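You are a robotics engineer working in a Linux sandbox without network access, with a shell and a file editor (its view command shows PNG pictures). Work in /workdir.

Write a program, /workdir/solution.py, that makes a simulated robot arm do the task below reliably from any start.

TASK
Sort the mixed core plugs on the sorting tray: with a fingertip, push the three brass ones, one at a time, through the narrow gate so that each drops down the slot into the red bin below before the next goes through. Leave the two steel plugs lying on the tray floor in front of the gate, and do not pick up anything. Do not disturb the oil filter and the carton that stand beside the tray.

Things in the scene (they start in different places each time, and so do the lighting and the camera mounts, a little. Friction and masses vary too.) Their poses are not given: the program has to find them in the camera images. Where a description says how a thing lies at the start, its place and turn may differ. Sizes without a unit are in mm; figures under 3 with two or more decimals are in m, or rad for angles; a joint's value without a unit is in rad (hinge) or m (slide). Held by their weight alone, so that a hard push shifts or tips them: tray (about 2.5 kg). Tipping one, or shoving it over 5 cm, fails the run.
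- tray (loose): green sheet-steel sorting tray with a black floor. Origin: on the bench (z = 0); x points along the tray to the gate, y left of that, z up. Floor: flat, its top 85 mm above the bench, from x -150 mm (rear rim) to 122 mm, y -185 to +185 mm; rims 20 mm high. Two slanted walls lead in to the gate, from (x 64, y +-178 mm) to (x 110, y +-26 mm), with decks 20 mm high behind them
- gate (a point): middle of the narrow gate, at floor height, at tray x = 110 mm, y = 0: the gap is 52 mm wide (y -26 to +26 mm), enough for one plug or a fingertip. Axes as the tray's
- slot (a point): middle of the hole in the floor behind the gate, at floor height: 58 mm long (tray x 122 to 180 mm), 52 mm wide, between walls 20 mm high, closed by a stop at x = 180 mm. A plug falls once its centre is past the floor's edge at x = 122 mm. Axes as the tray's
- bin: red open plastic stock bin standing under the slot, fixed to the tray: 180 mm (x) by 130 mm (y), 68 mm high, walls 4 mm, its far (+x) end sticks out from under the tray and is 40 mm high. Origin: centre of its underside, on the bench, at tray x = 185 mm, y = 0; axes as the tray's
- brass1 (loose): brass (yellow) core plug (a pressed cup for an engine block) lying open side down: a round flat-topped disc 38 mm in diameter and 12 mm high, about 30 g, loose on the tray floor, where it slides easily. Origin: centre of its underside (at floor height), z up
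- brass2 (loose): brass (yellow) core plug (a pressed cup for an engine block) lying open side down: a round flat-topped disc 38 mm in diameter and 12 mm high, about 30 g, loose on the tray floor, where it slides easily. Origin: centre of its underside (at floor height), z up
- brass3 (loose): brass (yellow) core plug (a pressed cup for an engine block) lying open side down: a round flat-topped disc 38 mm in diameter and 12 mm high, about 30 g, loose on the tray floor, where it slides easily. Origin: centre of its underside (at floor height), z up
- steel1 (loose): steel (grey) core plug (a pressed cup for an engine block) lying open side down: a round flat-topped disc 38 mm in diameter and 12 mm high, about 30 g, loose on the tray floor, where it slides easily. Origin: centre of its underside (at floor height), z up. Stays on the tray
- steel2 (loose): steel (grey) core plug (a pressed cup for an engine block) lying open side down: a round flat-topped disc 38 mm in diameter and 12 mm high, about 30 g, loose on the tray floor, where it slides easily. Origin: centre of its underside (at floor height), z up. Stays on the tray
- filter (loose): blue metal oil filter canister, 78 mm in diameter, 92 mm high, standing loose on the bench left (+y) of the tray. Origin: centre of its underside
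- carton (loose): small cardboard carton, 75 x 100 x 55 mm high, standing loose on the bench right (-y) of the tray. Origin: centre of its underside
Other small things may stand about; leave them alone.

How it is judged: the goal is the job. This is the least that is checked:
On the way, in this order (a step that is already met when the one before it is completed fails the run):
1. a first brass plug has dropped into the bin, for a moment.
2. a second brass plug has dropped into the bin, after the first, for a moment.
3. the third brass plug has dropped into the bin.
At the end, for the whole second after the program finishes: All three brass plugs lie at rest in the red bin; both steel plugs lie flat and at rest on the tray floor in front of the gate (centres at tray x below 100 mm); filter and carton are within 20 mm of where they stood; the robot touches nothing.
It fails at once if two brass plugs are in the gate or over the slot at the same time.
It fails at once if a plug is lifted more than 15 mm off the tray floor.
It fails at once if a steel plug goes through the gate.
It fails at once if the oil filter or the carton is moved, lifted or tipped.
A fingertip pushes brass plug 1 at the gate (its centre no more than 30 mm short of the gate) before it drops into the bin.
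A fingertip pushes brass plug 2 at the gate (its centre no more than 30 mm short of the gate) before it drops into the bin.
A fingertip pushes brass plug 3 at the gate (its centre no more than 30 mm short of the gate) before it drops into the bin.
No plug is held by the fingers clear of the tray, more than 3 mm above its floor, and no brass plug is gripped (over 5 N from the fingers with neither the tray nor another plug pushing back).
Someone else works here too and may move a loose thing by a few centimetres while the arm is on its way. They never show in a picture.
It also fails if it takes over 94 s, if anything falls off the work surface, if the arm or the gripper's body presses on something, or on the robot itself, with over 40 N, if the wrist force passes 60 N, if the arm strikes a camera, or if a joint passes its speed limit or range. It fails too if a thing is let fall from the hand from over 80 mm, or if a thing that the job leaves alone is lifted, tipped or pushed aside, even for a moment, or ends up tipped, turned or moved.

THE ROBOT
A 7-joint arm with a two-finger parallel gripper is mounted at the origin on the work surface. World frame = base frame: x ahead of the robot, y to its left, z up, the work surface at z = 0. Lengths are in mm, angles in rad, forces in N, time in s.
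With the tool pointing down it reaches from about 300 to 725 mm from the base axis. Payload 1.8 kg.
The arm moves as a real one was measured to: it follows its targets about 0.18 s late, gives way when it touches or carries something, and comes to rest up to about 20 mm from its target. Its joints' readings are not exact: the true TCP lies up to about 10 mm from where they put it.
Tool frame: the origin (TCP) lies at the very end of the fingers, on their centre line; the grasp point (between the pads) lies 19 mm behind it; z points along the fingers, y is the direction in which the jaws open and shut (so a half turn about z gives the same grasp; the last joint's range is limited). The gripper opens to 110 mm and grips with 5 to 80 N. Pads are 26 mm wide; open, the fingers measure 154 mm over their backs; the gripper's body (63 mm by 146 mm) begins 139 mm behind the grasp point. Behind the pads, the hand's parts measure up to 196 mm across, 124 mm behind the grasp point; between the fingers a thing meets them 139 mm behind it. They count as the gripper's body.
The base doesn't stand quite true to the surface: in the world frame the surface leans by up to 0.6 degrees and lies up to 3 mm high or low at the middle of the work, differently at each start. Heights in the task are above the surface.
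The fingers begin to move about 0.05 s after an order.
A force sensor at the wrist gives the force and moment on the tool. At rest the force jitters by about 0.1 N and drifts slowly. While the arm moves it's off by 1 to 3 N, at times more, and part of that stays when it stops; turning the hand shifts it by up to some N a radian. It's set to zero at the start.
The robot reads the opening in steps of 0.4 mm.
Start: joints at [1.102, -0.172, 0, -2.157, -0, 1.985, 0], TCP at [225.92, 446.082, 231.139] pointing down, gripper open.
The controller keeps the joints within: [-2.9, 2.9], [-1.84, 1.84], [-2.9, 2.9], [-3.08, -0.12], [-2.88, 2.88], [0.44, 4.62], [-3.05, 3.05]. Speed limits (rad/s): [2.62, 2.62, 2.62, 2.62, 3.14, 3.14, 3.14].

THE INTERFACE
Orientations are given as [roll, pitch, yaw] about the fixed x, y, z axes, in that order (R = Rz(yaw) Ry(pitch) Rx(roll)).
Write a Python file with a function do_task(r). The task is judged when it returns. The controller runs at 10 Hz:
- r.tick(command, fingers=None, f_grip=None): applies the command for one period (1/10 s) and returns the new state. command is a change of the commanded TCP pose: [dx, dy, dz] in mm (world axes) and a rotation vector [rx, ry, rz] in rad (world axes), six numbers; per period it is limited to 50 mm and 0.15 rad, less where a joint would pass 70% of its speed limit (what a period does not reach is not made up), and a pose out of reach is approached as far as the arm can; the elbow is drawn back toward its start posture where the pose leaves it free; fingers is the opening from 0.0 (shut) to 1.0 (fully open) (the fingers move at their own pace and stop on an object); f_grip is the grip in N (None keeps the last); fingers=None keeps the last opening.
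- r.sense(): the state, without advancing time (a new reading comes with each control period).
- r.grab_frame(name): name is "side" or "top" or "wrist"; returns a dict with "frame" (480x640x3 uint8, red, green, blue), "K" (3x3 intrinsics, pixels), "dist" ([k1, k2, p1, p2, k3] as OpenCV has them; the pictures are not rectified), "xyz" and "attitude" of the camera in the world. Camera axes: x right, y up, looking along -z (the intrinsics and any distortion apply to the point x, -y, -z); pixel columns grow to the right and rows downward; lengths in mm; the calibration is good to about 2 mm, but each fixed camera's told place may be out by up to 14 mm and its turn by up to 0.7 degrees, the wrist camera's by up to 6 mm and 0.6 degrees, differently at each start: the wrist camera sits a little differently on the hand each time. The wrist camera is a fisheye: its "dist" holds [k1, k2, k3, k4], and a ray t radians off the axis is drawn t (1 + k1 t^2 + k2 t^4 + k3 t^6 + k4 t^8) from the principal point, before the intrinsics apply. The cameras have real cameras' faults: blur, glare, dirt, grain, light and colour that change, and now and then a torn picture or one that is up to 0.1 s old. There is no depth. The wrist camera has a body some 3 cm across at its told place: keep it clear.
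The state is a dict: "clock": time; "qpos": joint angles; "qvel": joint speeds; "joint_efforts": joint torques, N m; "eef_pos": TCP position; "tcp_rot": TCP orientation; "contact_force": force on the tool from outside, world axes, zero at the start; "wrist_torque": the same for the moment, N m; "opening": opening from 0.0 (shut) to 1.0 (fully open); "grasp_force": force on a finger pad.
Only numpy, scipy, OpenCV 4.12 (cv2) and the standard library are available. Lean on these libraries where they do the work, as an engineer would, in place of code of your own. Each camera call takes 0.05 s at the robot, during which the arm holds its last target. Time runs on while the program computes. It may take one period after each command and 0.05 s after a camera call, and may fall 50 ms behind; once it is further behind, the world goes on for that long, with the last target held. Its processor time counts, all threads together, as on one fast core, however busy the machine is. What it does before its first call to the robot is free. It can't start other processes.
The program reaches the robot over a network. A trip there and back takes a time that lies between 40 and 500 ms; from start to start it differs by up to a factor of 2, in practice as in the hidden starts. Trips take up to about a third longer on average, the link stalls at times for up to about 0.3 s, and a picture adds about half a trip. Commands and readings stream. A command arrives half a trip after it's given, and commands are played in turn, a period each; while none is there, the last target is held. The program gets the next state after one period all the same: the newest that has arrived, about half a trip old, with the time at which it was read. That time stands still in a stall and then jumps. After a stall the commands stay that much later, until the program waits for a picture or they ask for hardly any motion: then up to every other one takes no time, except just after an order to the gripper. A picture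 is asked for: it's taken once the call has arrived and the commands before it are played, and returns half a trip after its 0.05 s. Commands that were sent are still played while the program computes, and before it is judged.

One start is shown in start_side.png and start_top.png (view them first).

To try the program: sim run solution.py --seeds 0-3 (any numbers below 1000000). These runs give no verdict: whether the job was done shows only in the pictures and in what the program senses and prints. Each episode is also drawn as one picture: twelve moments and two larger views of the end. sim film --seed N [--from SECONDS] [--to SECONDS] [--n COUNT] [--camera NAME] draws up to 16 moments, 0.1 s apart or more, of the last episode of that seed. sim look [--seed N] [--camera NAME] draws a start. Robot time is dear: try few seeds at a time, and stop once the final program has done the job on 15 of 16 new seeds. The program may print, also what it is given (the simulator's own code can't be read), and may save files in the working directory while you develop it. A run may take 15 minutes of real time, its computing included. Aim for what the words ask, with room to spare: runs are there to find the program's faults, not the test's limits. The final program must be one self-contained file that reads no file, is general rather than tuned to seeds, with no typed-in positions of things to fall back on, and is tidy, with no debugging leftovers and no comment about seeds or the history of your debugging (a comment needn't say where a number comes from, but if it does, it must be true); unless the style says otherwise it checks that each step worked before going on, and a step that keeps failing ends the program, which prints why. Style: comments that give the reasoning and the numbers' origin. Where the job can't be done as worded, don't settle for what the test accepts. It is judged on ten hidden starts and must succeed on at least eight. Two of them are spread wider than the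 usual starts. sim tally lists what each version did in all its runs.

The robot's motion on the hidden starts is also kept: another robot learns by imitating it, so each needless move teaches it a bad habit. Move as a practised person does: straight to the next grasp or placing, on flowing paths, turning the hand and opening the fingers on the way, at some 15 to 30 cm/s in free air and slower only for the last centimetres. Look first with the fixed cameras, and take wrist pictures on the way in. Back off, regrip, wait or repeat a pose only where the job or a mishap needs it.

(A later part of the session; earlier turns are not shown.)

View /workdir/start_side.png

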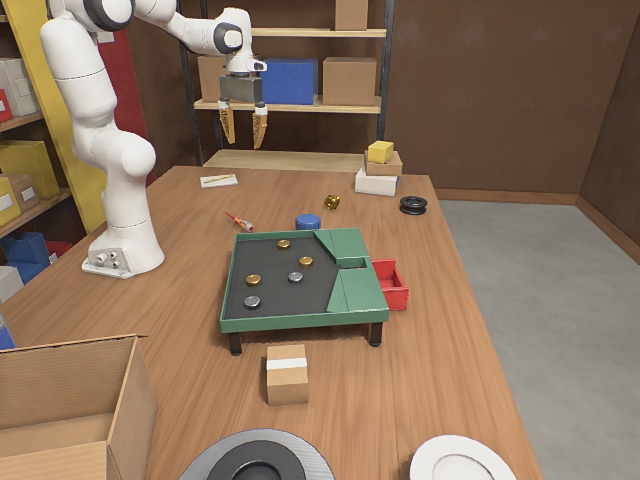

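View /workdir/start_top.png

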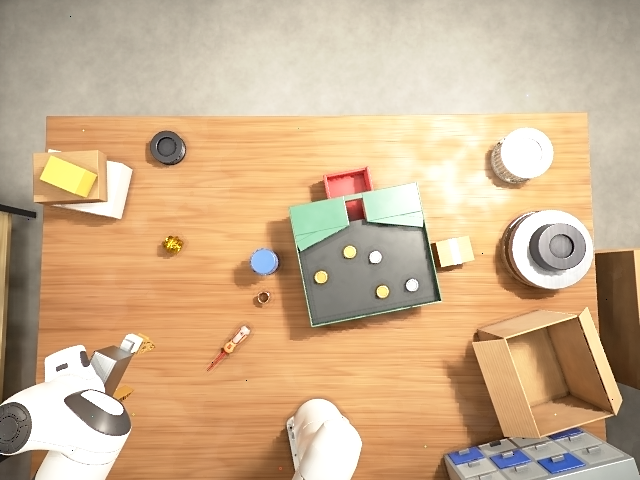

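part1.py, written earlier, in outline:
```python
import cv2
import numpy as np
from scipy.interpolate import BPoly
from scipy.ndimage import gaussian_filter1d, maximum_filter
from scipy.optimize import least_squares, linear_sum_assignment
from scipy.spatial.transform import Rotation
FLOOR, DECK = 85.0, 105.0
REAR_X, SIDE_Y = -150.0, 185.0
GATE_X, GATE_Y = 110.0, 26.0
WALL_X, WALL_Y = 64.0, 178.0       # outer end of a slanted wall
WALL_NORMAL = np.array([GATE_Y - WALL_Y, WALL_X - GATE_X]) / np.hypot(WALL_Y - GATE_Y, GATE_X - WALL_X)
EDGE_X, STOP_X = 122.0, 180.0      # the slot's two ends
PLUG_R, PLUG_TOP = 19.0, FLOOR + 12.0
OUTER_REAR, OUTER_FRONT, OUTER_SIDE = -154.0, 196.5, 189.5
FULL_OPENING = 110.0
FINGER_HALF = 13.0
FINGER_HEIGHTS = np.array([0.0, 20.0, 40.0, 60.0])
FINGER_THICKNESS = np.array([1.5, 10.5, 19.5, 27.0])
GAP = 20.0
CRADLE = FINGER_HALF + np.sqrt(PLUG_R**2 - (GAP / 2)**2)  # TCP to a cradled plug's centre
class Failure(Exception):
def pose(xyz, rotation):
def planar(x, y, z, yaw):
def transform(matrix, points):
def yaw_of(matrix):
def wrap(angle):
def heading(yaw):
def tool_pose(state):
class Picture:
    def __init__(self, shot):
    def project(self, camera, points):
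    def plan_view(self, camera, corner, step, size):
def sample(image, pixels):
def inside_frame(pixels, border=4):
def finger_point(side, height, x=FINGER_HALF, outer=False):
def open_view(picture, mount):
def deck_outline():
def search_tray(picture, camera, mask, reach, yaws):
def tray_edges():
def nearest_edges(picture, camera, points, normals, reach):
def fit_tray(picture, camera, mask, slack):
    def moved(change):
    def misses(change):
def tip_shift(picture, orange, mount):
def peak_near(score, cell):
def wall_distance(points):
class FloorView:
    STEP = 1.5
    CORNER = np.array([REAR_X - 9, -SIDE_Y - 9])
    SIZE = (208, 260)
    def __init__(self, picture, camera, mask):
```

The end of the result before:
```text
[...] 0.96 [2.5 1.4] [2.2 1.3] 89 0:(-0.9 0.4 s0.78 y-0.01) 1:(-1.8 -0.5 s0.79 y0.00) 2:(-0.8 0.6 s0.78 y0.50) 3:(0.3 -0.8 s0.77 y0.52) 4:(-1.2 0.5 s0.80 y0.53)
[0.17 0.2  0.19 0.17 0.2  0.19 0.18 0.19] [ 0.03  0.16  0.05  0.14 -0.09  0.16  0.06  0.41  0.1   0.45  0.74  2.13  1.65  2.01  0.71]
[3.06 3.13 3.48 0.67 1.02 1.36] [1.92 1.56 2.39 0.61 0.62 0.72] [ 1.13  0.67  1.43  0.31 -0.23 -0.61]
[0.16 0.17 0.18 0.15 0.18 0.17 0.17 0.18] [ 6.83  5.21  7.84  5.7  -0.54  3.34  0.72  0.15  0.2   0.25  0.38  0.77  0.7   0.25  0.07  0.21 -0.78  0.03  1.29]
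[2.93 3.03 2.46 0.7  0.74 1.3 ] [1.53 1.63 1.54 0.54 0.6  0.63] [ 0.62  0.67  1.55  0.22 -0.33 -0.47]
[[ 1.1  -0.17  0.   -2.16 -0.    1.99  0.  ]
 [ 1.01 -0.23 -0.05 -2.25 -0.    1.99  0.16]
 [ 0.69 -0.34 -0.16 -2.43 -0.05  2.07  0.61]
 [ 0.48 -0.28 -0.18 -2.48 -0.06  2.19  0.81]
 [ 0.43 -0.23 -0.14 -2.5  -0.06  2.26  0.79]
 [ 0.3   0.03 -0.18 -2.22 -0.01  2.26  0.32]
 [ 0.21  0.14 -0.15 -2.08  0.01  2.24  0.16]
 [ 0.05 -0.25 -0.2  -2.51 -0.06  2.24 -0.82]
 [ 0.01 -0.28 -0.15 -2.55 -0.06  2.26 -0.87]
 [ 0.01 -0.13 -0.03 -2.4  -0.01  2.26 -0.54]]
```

```bash
cd /workdir; cat > t4.py <<'E'
import numpy as np,pickle,glob
import matplotlib;matplotlib.use('Agg');import matplotlib.pyplot as plt
E
python3 t4.py; cat > t4.py <<'E'
exec(open('t3.py').read().split('def res')[0])
from scipy.signal import lfilter
def res(x,full=False):
    out=[]
    for i,(t,tt,cc,J,qd,P,Rr,ok,qdd) in enumerate(runs):
        g=np.arange(0,13,.01);a=np.exp(-.01/x[8]);c=np.array([np.interp(g-x[i],tt,cc[:,k]) for k in range(4)]).T
        m=lfilter([1-a],[1,-a],c-c[0],axis=0)+c[0];m=np.array([np.interp(t,g,m[:,k]) for k in range(4)]).T
        e=np.c_[P-m[:,:3],np.degrees(Rr.as_euler('xyz')[:,2]-m[:,3])];out.append(e if full else e[20:])
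    return out if full else np.vstack(out).ravel()
f=least_squares(res,[.15]*9);print(f.x);E=res(f.x,True)
for k in range(18,len(E[0])):print(k,runs[0][5][k].round(),E[0][k].round(1),E[2][k].round(1),E[4][k].round(1),np.sign(runs[0][4][k].round(2)))
E
python3 t4.py
cat > t5.py <<'E'
from part1 import *
import pickle,glob
o=[]
for fi,k in((2,5),(3,1),(6,1),(3,0)):
    log,pics=pickle.load(open(sorted(glob.glob('d/p2_*'))[fi],'rb'))[:2];D=pickle.load(open('d/fits.pk','rb'))[fi]
    f,cam0,mount=D[k+1];p=Picture(f);m=open_view(p,mount)
    S=search_tray(p,cam0,m,200,np.arange(-.15,.16,.05));print(S[:3,3],yaw_of(S))
    cam,q=fit_tray(p,np.linalg.inv(S)@cam0,m,np.array([.03,.03,.1,20,20,10]));print(q,fit_tray(p,cam0,m,np.array([.03,.03,.1,20,20,10]))[1])
    im=cv2.cvtColor((p.paint*200+128).clip(0,255).astype(np.uint8),cv2.COLOR_GRAY2BGR);im=cv2.resize(im,None,fx=1.5,fy=1.5)
    for u in p.project(cam,tray_edges()[0]): cv2.circle(im,tuple(np.round(u*1.5).astype(int).tolist()),1,(255,0,255),-1)
    o.append(im[:540])
cv2.imwrite('m.png',np.vstack([np.hstack(o[:2]),np.hstack(o[2:])]))
E
python3 t5.py
```

View /workdir/m.png

```text
[0.24 0.25 0.25 0.23 0.25 0.24 0.23 0.27 0.07]
18 [367. 325. 192.] [-8.7  2.3  4.2  3.3] [ 2.2 -1.4 -3.3 -0.1] [  2.9 -12.7   0.6  -1.9] [-1.  1. -1.  0.  0.  1.  1.]
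19 [378. 314. 188.] [-8.7  1.6  3.8  3.2] [ 2.  -1.5 -3.3  0. ] [ -0.2 -12.8  -0.9  -1.6] [-1.  1. -1.  0.  0.  1.  1.]
20 [388. 305. 184.] [-9.2  1.   2.8  3.1] [ 1.5 -1.5 -3.   0.1] [ -2.6 -12.7  -1.9  -1.4] [-1.  1. -1.  0.  0.  1.  1.]
21 [397. 296. 180.] [-9.9  0.3  1.5  3. ] [ 0.8 -1.4 -2.5  0.2] [ -4.3 -12.3  -2.2  -1. ] [-1.  1. -1.  0.  0.  1.  1.]
22 [418. 274. 171.] [-10.4  -3.6  -1.9   2.1] [-2.  -0.3 -0.7  1. ] [-7.3 -9.4 -1.8  0.8] [-1.  1. -1.  1.  0.  1.  1.]
23 [421. 272. 170.] [-8.8 -5.3 -2.6  1.2] [-2.3 -0.3 -0.5  1. ] [-7.5 -8.4 -2.4  1.1] [-1.  1.  0.  1.  0.  1.  1.]
24 [423. 271. 169.] [-8.  -5.6 -2.6  0.3] [-2.2 -0.3 -0.5  0.4] [-6.9 -8.  -2.5  0.5] [-1.  1.  0.  1.  0.  1.  1.]
25 [426. 269. 169.] [-8.8 -4.6 -2.   0.6] [-3.   0.4 -0.   0.6] [-8.  -6.6 -1.9  0.8] [-1.  1.  0.  1.  0.  1.  1.]
26 [427. 267. 169.] [-9.1 -4.5 -1.9  1. ] [-3.3  0.5  0.3  0.9] [-8.6 -6.5 -1.6  1.2] [-1.  1.  0.  0.  0.  1.  1.]
27 [429. 266. 167.] [-8.5 -4.6 -2.2  1.1] [-3.1  0.2 -0.1  1. ] [-8.3 -7.  -2.   1.4] [-1.  1.  0.  0.  0.  1.  1.]
28 [432. 266. 164.] [-6.5 -4.1 -1.6  1.1] [-2.8 -0.1 -0.3  1. ] [-6.9 -6.9 -1.5  1.3] [-1.  1.  0. -1.  0.  1.  0.]
29 [434. 267. 157.] [-4.  -3.3 -0.7  1.1] [-2.8 -0.3 -0.2  1. ] [-4.5 -5.7 -0.1  1.3] [-1.  1.  1. -1.  0.  1.  0.]
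30 [436. 267. 145.] [-2.6 -2.8 -1.1  1.2] [-3.  -0.7 -0.4  1. ] [-2.9 -4.5  0.1  1.2] [-1.  1.  1. -1.  0.  1.  0.]
31 [436. 267. 134.] [-2.4 -3.1 -2.2  1.2] [-3.4 -1.3 -1.   1. ] [-2.7 -4.1 -0.8  1.2] [-1.  1.  1. -1.  0.  1.  0.]
32 [435. 267. 126.] [-2.8 -3.5 -2.9  1.2] [-3.8 -2.  -1.5  1. ] [-3.2 -4.3 -2.1  1.1] [-1.  1.  1. -1.  0.  1.  0.]
33 [435. 266. 123.] [-2.8 -3.8 -2.9  1.2] [-3.9 -2.4 -1.6  1. ] [-3.4 -4.7 -2.5  1.1] [-1.  1.  1.  0.  0.  1.  0.]
34 [435. 266. 123.] [-2.7 -3.7 -2.3  1.2] [-3.7 -2.5 -1.2  1. ] [-3.3 -4.8 -2.1  1. ] [-1.  0.  1.  0.  0.  1.  0.]
35 [436. 266. 123.] [-2.4 -3.8 -2.1  1.2] [-3.3 -2.7 -0.9  1. ] [-3.  -5.  -1.7  1. ] [-1.  0.  1.  0.  0.  0.  0.]
36 [436. 266. 123.] [-2.4 -3.9 -2.1  1.1] [-3.2 -2.8 -0.8  1. ] [-3.  -5.1 -1.7  1. ] [-1.  0.  1.  0.  0.  0.  0.]
37 [436. 266. 123.] [-2.3 -4.1 -2.   1. ] [-3.1 -2.9 -0.8  0.9] [-3.  -5.2 -1.7  0.9] [-1.  0.  1.  0.  0.  0.  0.]
38 [437. 264. 123.] [-2.5 -4.5 -2.   0.6] [-3.5 -3.2 -0.6  0.6] [-3.5 -5.4 -1.6  0.6] [-1.  0.  0.  0.  0.  1.  0.]
39 [439. 261. 123.] [-3.2 -5.  -1.9  0.2] [-5.  -3.7 -0.4  0.1] [-4.8 -5.7 -1.5  0.2] [-1.  0.  0.  0.  0.  1. -1.]
40 [443. 256. 123.] [-4.4 -6.2 -1.7  0.1] [-6.6 -4.3  0.2 -0. ] [-6.6 -6.7 -0.8  0.2] [-1.  0.  0.  1.  0.  1. -1.]
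41 [448. 250. 124.] [-5.2 -7.4 -1.   0.2] [-7.  -4.7  1.1  0. ] [-7.1 -7.7  0.2  0.2] [-1.  1.  0.  1.  0.  0. -1.]
42 [455. 244. 125.] [-5.3 -8.  -0.2  0.2] [-6.6 -4.8  1.8  0.1] [-6.6 -8.4  0.9  0.3] [-1.  1. -1.  1.  0.  0. -1.]
43 [464. 237. 125.] [-5.  -8.2  0.4  0.3] [-5.5 -4.9  2.1  0.2] [-5.9 -8.6  1.2  0.3] [-1.  1. -1.  1.  0.  0. -1.]
44 [473. 230. 126.] [-4.3 -8.6  0.5  0.3] [-4.3 -5.3  2.   0.3] [-5.2 -8.4  1.   0.3] [-1.  1. -1.  1.  0.  0. -1.]
45 [485. 221. 125.] [-3.2 -9.1  0.3  0.4] [-2.6 -5.8  1.6  0.4] [-4.2 -8.   0.5  0.3] [-1.  1. -1.  1.  0.  0. -1.]
46 [496. 213. 125.] [-2.1 -9.6  0.1  0.4] [-1.2 -5.8  1.2  0.4] [-3.  -7.8  0.1  0.3] [-1.  1. -1.  1.  0.  0. -1.]
47 [508. 204. 125.] [-0.9 -9.8 -0.3  0.4] [ 0.1 -5.3  0.7  0.4] [-1.6 -7.8 -0.3  0.3] [-1.  1. -1.  1.  1.  0. -1.]
48 [532. 187. 124.] [-0.2 -7.8 -1.3 -0.2] [ 1.4 -3.4 -1.4 -0.3] [-0.5 -7.5 -1.8 -0.4] [-1.  1. -1.  1.  1.  0. -1.]
49 [538. 184. 123.] [ 0.6 -7.3 -2.3 -0.3] [ 2.2 -3.2 -2.9 -0.4] [ 0.3 -8.  -2.9 -0.5] [-1.  1.  0.  1.  1.  0. -1.]
50 [543. 181. 123.] [ 2.4 -7.  -2.5  0.3] [ 4.1 -2.8 -3.3  0.2] [ 1.9 -8.8 -3.   0.2] [-1.  1.  0.  1.  1.  0. -1.]
51 [550. 177. 123.] [ 2.4 -5.5 -2.2  0.4] [ 2.8 -2.4 -2.3  0.3] [ 1.2 -7.6 -2.1  0.3] [-1.  1.  0.  1.  1. -1. -1.]
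52 [558. 170. 123.] [ 2.3 -5.6 -1.9  0.2] [ 2.  -2.9 -1.2  0.1] [ 0.7 -7.6 -1.4  0.2] [-1.  1.  0.  1.  1. -1. -1.]
53 [565. 164. 123.] [ 2.4 -6.5 -1.8  0. ] [ 1.9 -3.9 -0.8 -0.1] [ 0.4 -8.3 -1.2 -0. ] [-1.  1.  0.  1.  1. -1. -1.]
54 [571. 158. 123.] [ 2.3 -7.  -2.1 -0.2] [ 2.1 -4.8 -1.2 -0.3] [ 0.1 -8.6 -1.5 -0.2] [-1.  1.  0.  1.  1. -1. -1.]
55 [576. 155. 122.] [ 2.  -6.9 -2.6 -0.4] [ 2.1 -5.2 -2.1 -0.4] [-0.1 -8.1 -2.3 -0.4] [-1.  1.  0.  1.  0. -1. -1.]
56 [578. 153. 122.] [ 1.7 -6.3 -3.  -0.6] [ 1.9 -4.8 -3.  -0.6] [-0.3 -6.7 -3.  -0.6] [-1.  1.  1.  1.  0. -1. -1.]
57 [579. 154. 122.] [ 1.3 -4.9 -3.3 -0.7] [ 1.6 -4.  -3.6 -0.7] [-0.3 -4.9 -3.6 -0.7] [-1.  1.  1.  1.  0. -1.  0.]
58 [579. 155. 122.] [ 0.9 -3.6 -3.3 -0.6] [ 1.3 -3.  -3.8 -0.7] [-0.1 -3.6 -3.7 -0.7] [-1.  0.  1.  1.  0.  0.  0.]
59 [578. 156. 122.] [ 0.6 -2.4 -3.2 -0.6] [ 1.  -1.9 -3.4 -0.6] [ 0.1 -2.2 -3.4 -0.7] [-1.  0.  0.  0.  0.  0.  0.]
60 [578. 156. 122.] [ 0.6 -2.6 -3.3 -0.4] [ 1.  -2.1 -3.4 -0.5] [ 0.  -2.3 -3.4 -0.6] [-1.  0.  1.  0.  0. -1. -1.]
61 [578. 156. 122.] [ 1.3 -2.3 -3.4  0.3] [ 1.3 -2.2 -3.5 -0. ] [ 0.6 -2.2 -3.5 -0.1] [-1.  0.  1.  0.  0. -1. -1.]
62 [576. 154. 120.] [ 3.6 -1.7 -4.6  1.2] [ 3.5 -2.  -3.9  0.8] [ 3.3 -2.4 -4.4  0.8] [-1. -1.  1. -1.  0.  0. -1.]
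63 [568. 150. 118.] [ 4.8 -1.6 -7.4  1.9] [ 6.7 -2.2 -6.1  1.6] [ 5.1 -3.  -6.9  1.5] [-1. -1.  1. -1.  0.  0. -1.]
64 [553. 142. 116.] [ 3.8 -2.3 -9.4  2.4] [ 7.8 -4.3 -8.5  2.2] [ 4.2 -4.  -9.2  2. ] [-1. -1.  1. -1.  0.  0. -1.]
65 [534. 133. 116.] [ 1.6 -3.1 -9.4  2.7] [ 7.1 -6.6 -9.3  2.4] [ 2.5 -5.4 -9.4  2.2] [-1. -1.  1. -1.  0.  1. -1.]
66 [513. 122. 117.] [-0.  -3.5 -7.7  2.8] [ 5.2 -8.5 -8.2  2.5] [ 1.9 -6.8 -7.9  2.1] [-1. -1.  0. -1. -1.  1. -1.]
67 [490. 112. 119.] [-1.2 -3.7 -5.7  2.7] [ 3.7 -8.8 -6.4  2.4] [ 1.7 -7.1 -6.2  1.8] [-1. -1.  0. -1. -1.  1. -1.]
68 [466. 101. 121.] [-2.7 -3.3 -3.9  2.4] [ 2.6 -9.  -4.9  2.1] [ 0.9 -6.3 -4.7  1.5] [-1. -1. -1. -1. -1.  1. -1.]
69 [428.  85. 123.] [-3.7 -0.5 -2.   0.4] [ 0.  -5.2 -2.7 -0.5] [ 0.1 -1.4 -2.6 -0.7] [-1. -1. -1. -1. -1.  1. -1.]
70 [418.  82. 124.] [-3.7  1.3 -0.9 -0.5] [-1.2 -3.  -2.  -1.1] [-1.4  0.4 -1.6 -1. ] [ 0. -1. -1. -1. -1.  1. -1.]
71 [411.  79. 124.] [-5.8  1.8 -0.8  0.1] [-3.6 -1.6 -1.9  0.1] [-3.6  1.8 -1.6  0. ] [-1. -1. -1. -1. -1.  1. -1.]
72 [406.  78. 124.] [-4.3  3.4 -1.2 -0.5] [-3.1  1.9 -2.5 -0.4] [-1.7  3.8 -2.2 -0.5] [-1. -1.  0. -1. -1.  1. -1.]
73 [404.  77. 123.] [-3.3  4.2 -1.5 -0.9] [-2.6  3.6 -3.  -1. ] [-0.7  4.5 -2.7 -1. ] [-1. -1.  0. -1.  0.  1. -1.]
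74 [403.  77. 123.] [-3.   4.1 -1.7 -1. ] [-2.4  3.4 -3.1 -1.1] [-0.7  4.3 -2.8 -1. ] [-1. -1.  0. -1.  0.  1. -1.]
75 [404.  76. 123.] [-2.5  3.2 -1.7 -0.9] [-2.   2.7 -3.2 -1. ] [-0.5  3.6 -2.8 -1. ] [-1.  0.  0.  0.  0.  0. -1.]
76 [404.  75. 123.] [-2.3  3.  -1.7 -0.9] [-2.   2.7 -3.1 -1. ] [-0.5  3.5 -2.8 -1. ] [0. 0. 0. 0. 0. 1. 0.]
77 [404.  76. 123.] [-2.1  2.8 -1.5 -0.8] [-2.   2.8 -3.1 -0.9] [-0.5  3.3 -2.7 -0.9] [-1.  0.  1.  0.  0.  1.  0.]
78 [406.  76. 124.] [-2.6  1.9 -1.2 -0.4] [-2.4  2.7 -2.9 -0.4] [-1.3  3.  -2.5 -0.4] [-1.  0.  1.  0.  0.  1.  1.]
79 [408.  78. 125.] [-4.6  0.3 -0.5 -0.1] [-3.9  2.1 -2.6 -0.1] [-3.5  2.8 -2.1 -0.1] [-1.  1.  1.  1.  0.  1.  1.]
80 [412.  81. 126.] [-6.3 -0.7  0.7 -0. ] [-6.3  1.9 -2.  -0.1] [-6.5  2.9 -1.1  0.1] [-1.  1.  1.  1.  1.  1.  1.]
81 [418.  86. 127.] [-7.1 -0.8  2.1 -0. ] [-8.3  1.6 -0.9 -0.1] [-8.1  2.9  0.6  0.1] [-1.  1.  1.  1.  1.  1.  1.]
82 [427.  93. 128.] [-7.3 -0.5  3.  -0. ] [-9.1  0.9  0.5 -0.1] [-8.1  2.9  0.6  0.1] [0. 1. 1. 1. 1. 0. 1.]
83 [436. 100. 128.] [-7.  -0.4  3.2  0. ] [-8.9 -0.   1.2  0. ] [-8.2  1.4  2.2  0.4] [0. 1. 1. 1. 1. 0. 1.]
84 [445. 107. 128.] [-6.5 -0.6  2.6  0.2] [-8.4 -1.4  1.2  0.2] [-10.4  -1.4   1.    1.3] [0. 1. 1. 1. 1. 0. 1.]
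85 [455. 113. 127.] [-6.1 -1.1  1.6  0.3] [-7.7 -2.6  0.6  0.3] [-12.1  -4.    0.1   1.6] [0. 1. 1. 1. 1. 0. 1.]
86 [462. 117. 126.] [-5.8 -1.8  0.5  0.6] [-7.1 -3.3 -0.1  0.5] [-12.   -5.7  -0.4   1.6] [0. 1. 1. 1. 1. 0. 1.]
87 [468. 121. 124.] [-5.7 -2.8 -0.6  0.9] [-6.6 -4.  -0.9  0.8] [-10.8  -6.   -0.6   1.6] [0. 1. 1. 1. 1. 0. 1.]
88 [472. 123. 123.] [-5.6 -3.7 -1.7  1.2] [-6.1 -4.9 -1.6  1.1] [-8.4 -5.4 -1.2  1.5] [0. 1. 1. 1. 0. 0. 1.]
89 [473. 124. 123.] [-5.5 -4.3 -2.2  1.3] [-5.6 -5.9 -2.2  1.2] [-6.4 -4.8 -1.9  1.4] [0. 1. 0. 1. 0. 0. 1.]
90 [474. 124. 123.] [-5.2 -4.4 -2.2  1.4] [-5.2 -6.3 -2.3  1.3] [-5.2 -4.8 -2.6  1.3] [0. 0. 0. 1. 0. 0. 1.]
91 [475. 124. 124.] [-4.3 -4.2 -2.   1.3] [-4.3 -6.1 -2.1  1.2] [-4.6 -4.9 -3.3  1.2] [0. 0. 0. 1. 0. 0. 0.]
92 [478. 125. 126.] [-1.1 -3.3 -2.8  1.3] [-2.  -5.4 -2.6  1.2] [-3.3 -5.  -5.3  1.2] [ 0.  0.  0.  1.  0. -1.  0.]
93 [481. 126. 131.] [ 2.  -2.5 -4.6  1.3] [ 1.7 -4.2 -4.5  1.2] [-0.9 -5.2 -8.2  1.2] [ 0. -1.  0.  1.  0. -1.  0.]
94 [483. 126. 137.] [ 3.8 -2.1 -6.   1.3] [ 3.5 -3.7 -6.1  1.2] [  1.1  -5.5 -11.3   1.2] [ 0. -1.  0.  1.  0. -1.  0.]
95 [484. 126. 144.] [ 4.8 -1.9 -6.4  1.3] [ 4.7 -3.3 -6.8  1.2] [  2.7  -5.6 -12.5   1.2] [ 0. -1.  0.  1.  0. -1.  0.]
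96 [485. 127. 150.] [ 5.4 -1.7 -6.2  1.3] [ 5.5 -3.1 -6.8  1.2] [  3.7  -5.8 -11.4   1.2] [ 0. -1.  0.  1.  0. -1.  0.]
97 [485. 127. 153.] [ 5.6 -1.7 -5.9  1.3] [ 5.7 -3.  -6.3  1.2] [ 4.4 -5.8 -8.5  1.2] [ 0. -1.  0.  0.  0. -1.  0.]
[-10.08722142  -6.5097868    0.        ] 0.05000000000000001
0.6568056 0.8678161
[-10.08722142   6.5097868    0.        ] -0.04999999999999998
0.6822573 0.68861955
[-10.08722142   6.5097868    0.        ] -0.04999999999999998
0.6834074 0.67546755
[-10.25   6.     0.  ] 2.7755575615628914e-17
0.6643478 0.7105263
Traceback (most recent call last):
  File "/workdir/t4.py", line 2, in <module>
    import matplotlib;matplotlib.use('Agg');import matplotlib.pyplot as plt
    ^^^^^^^^^^^^^^^^^
ModuleNotFoundError: No module named 'matplotlib'
```

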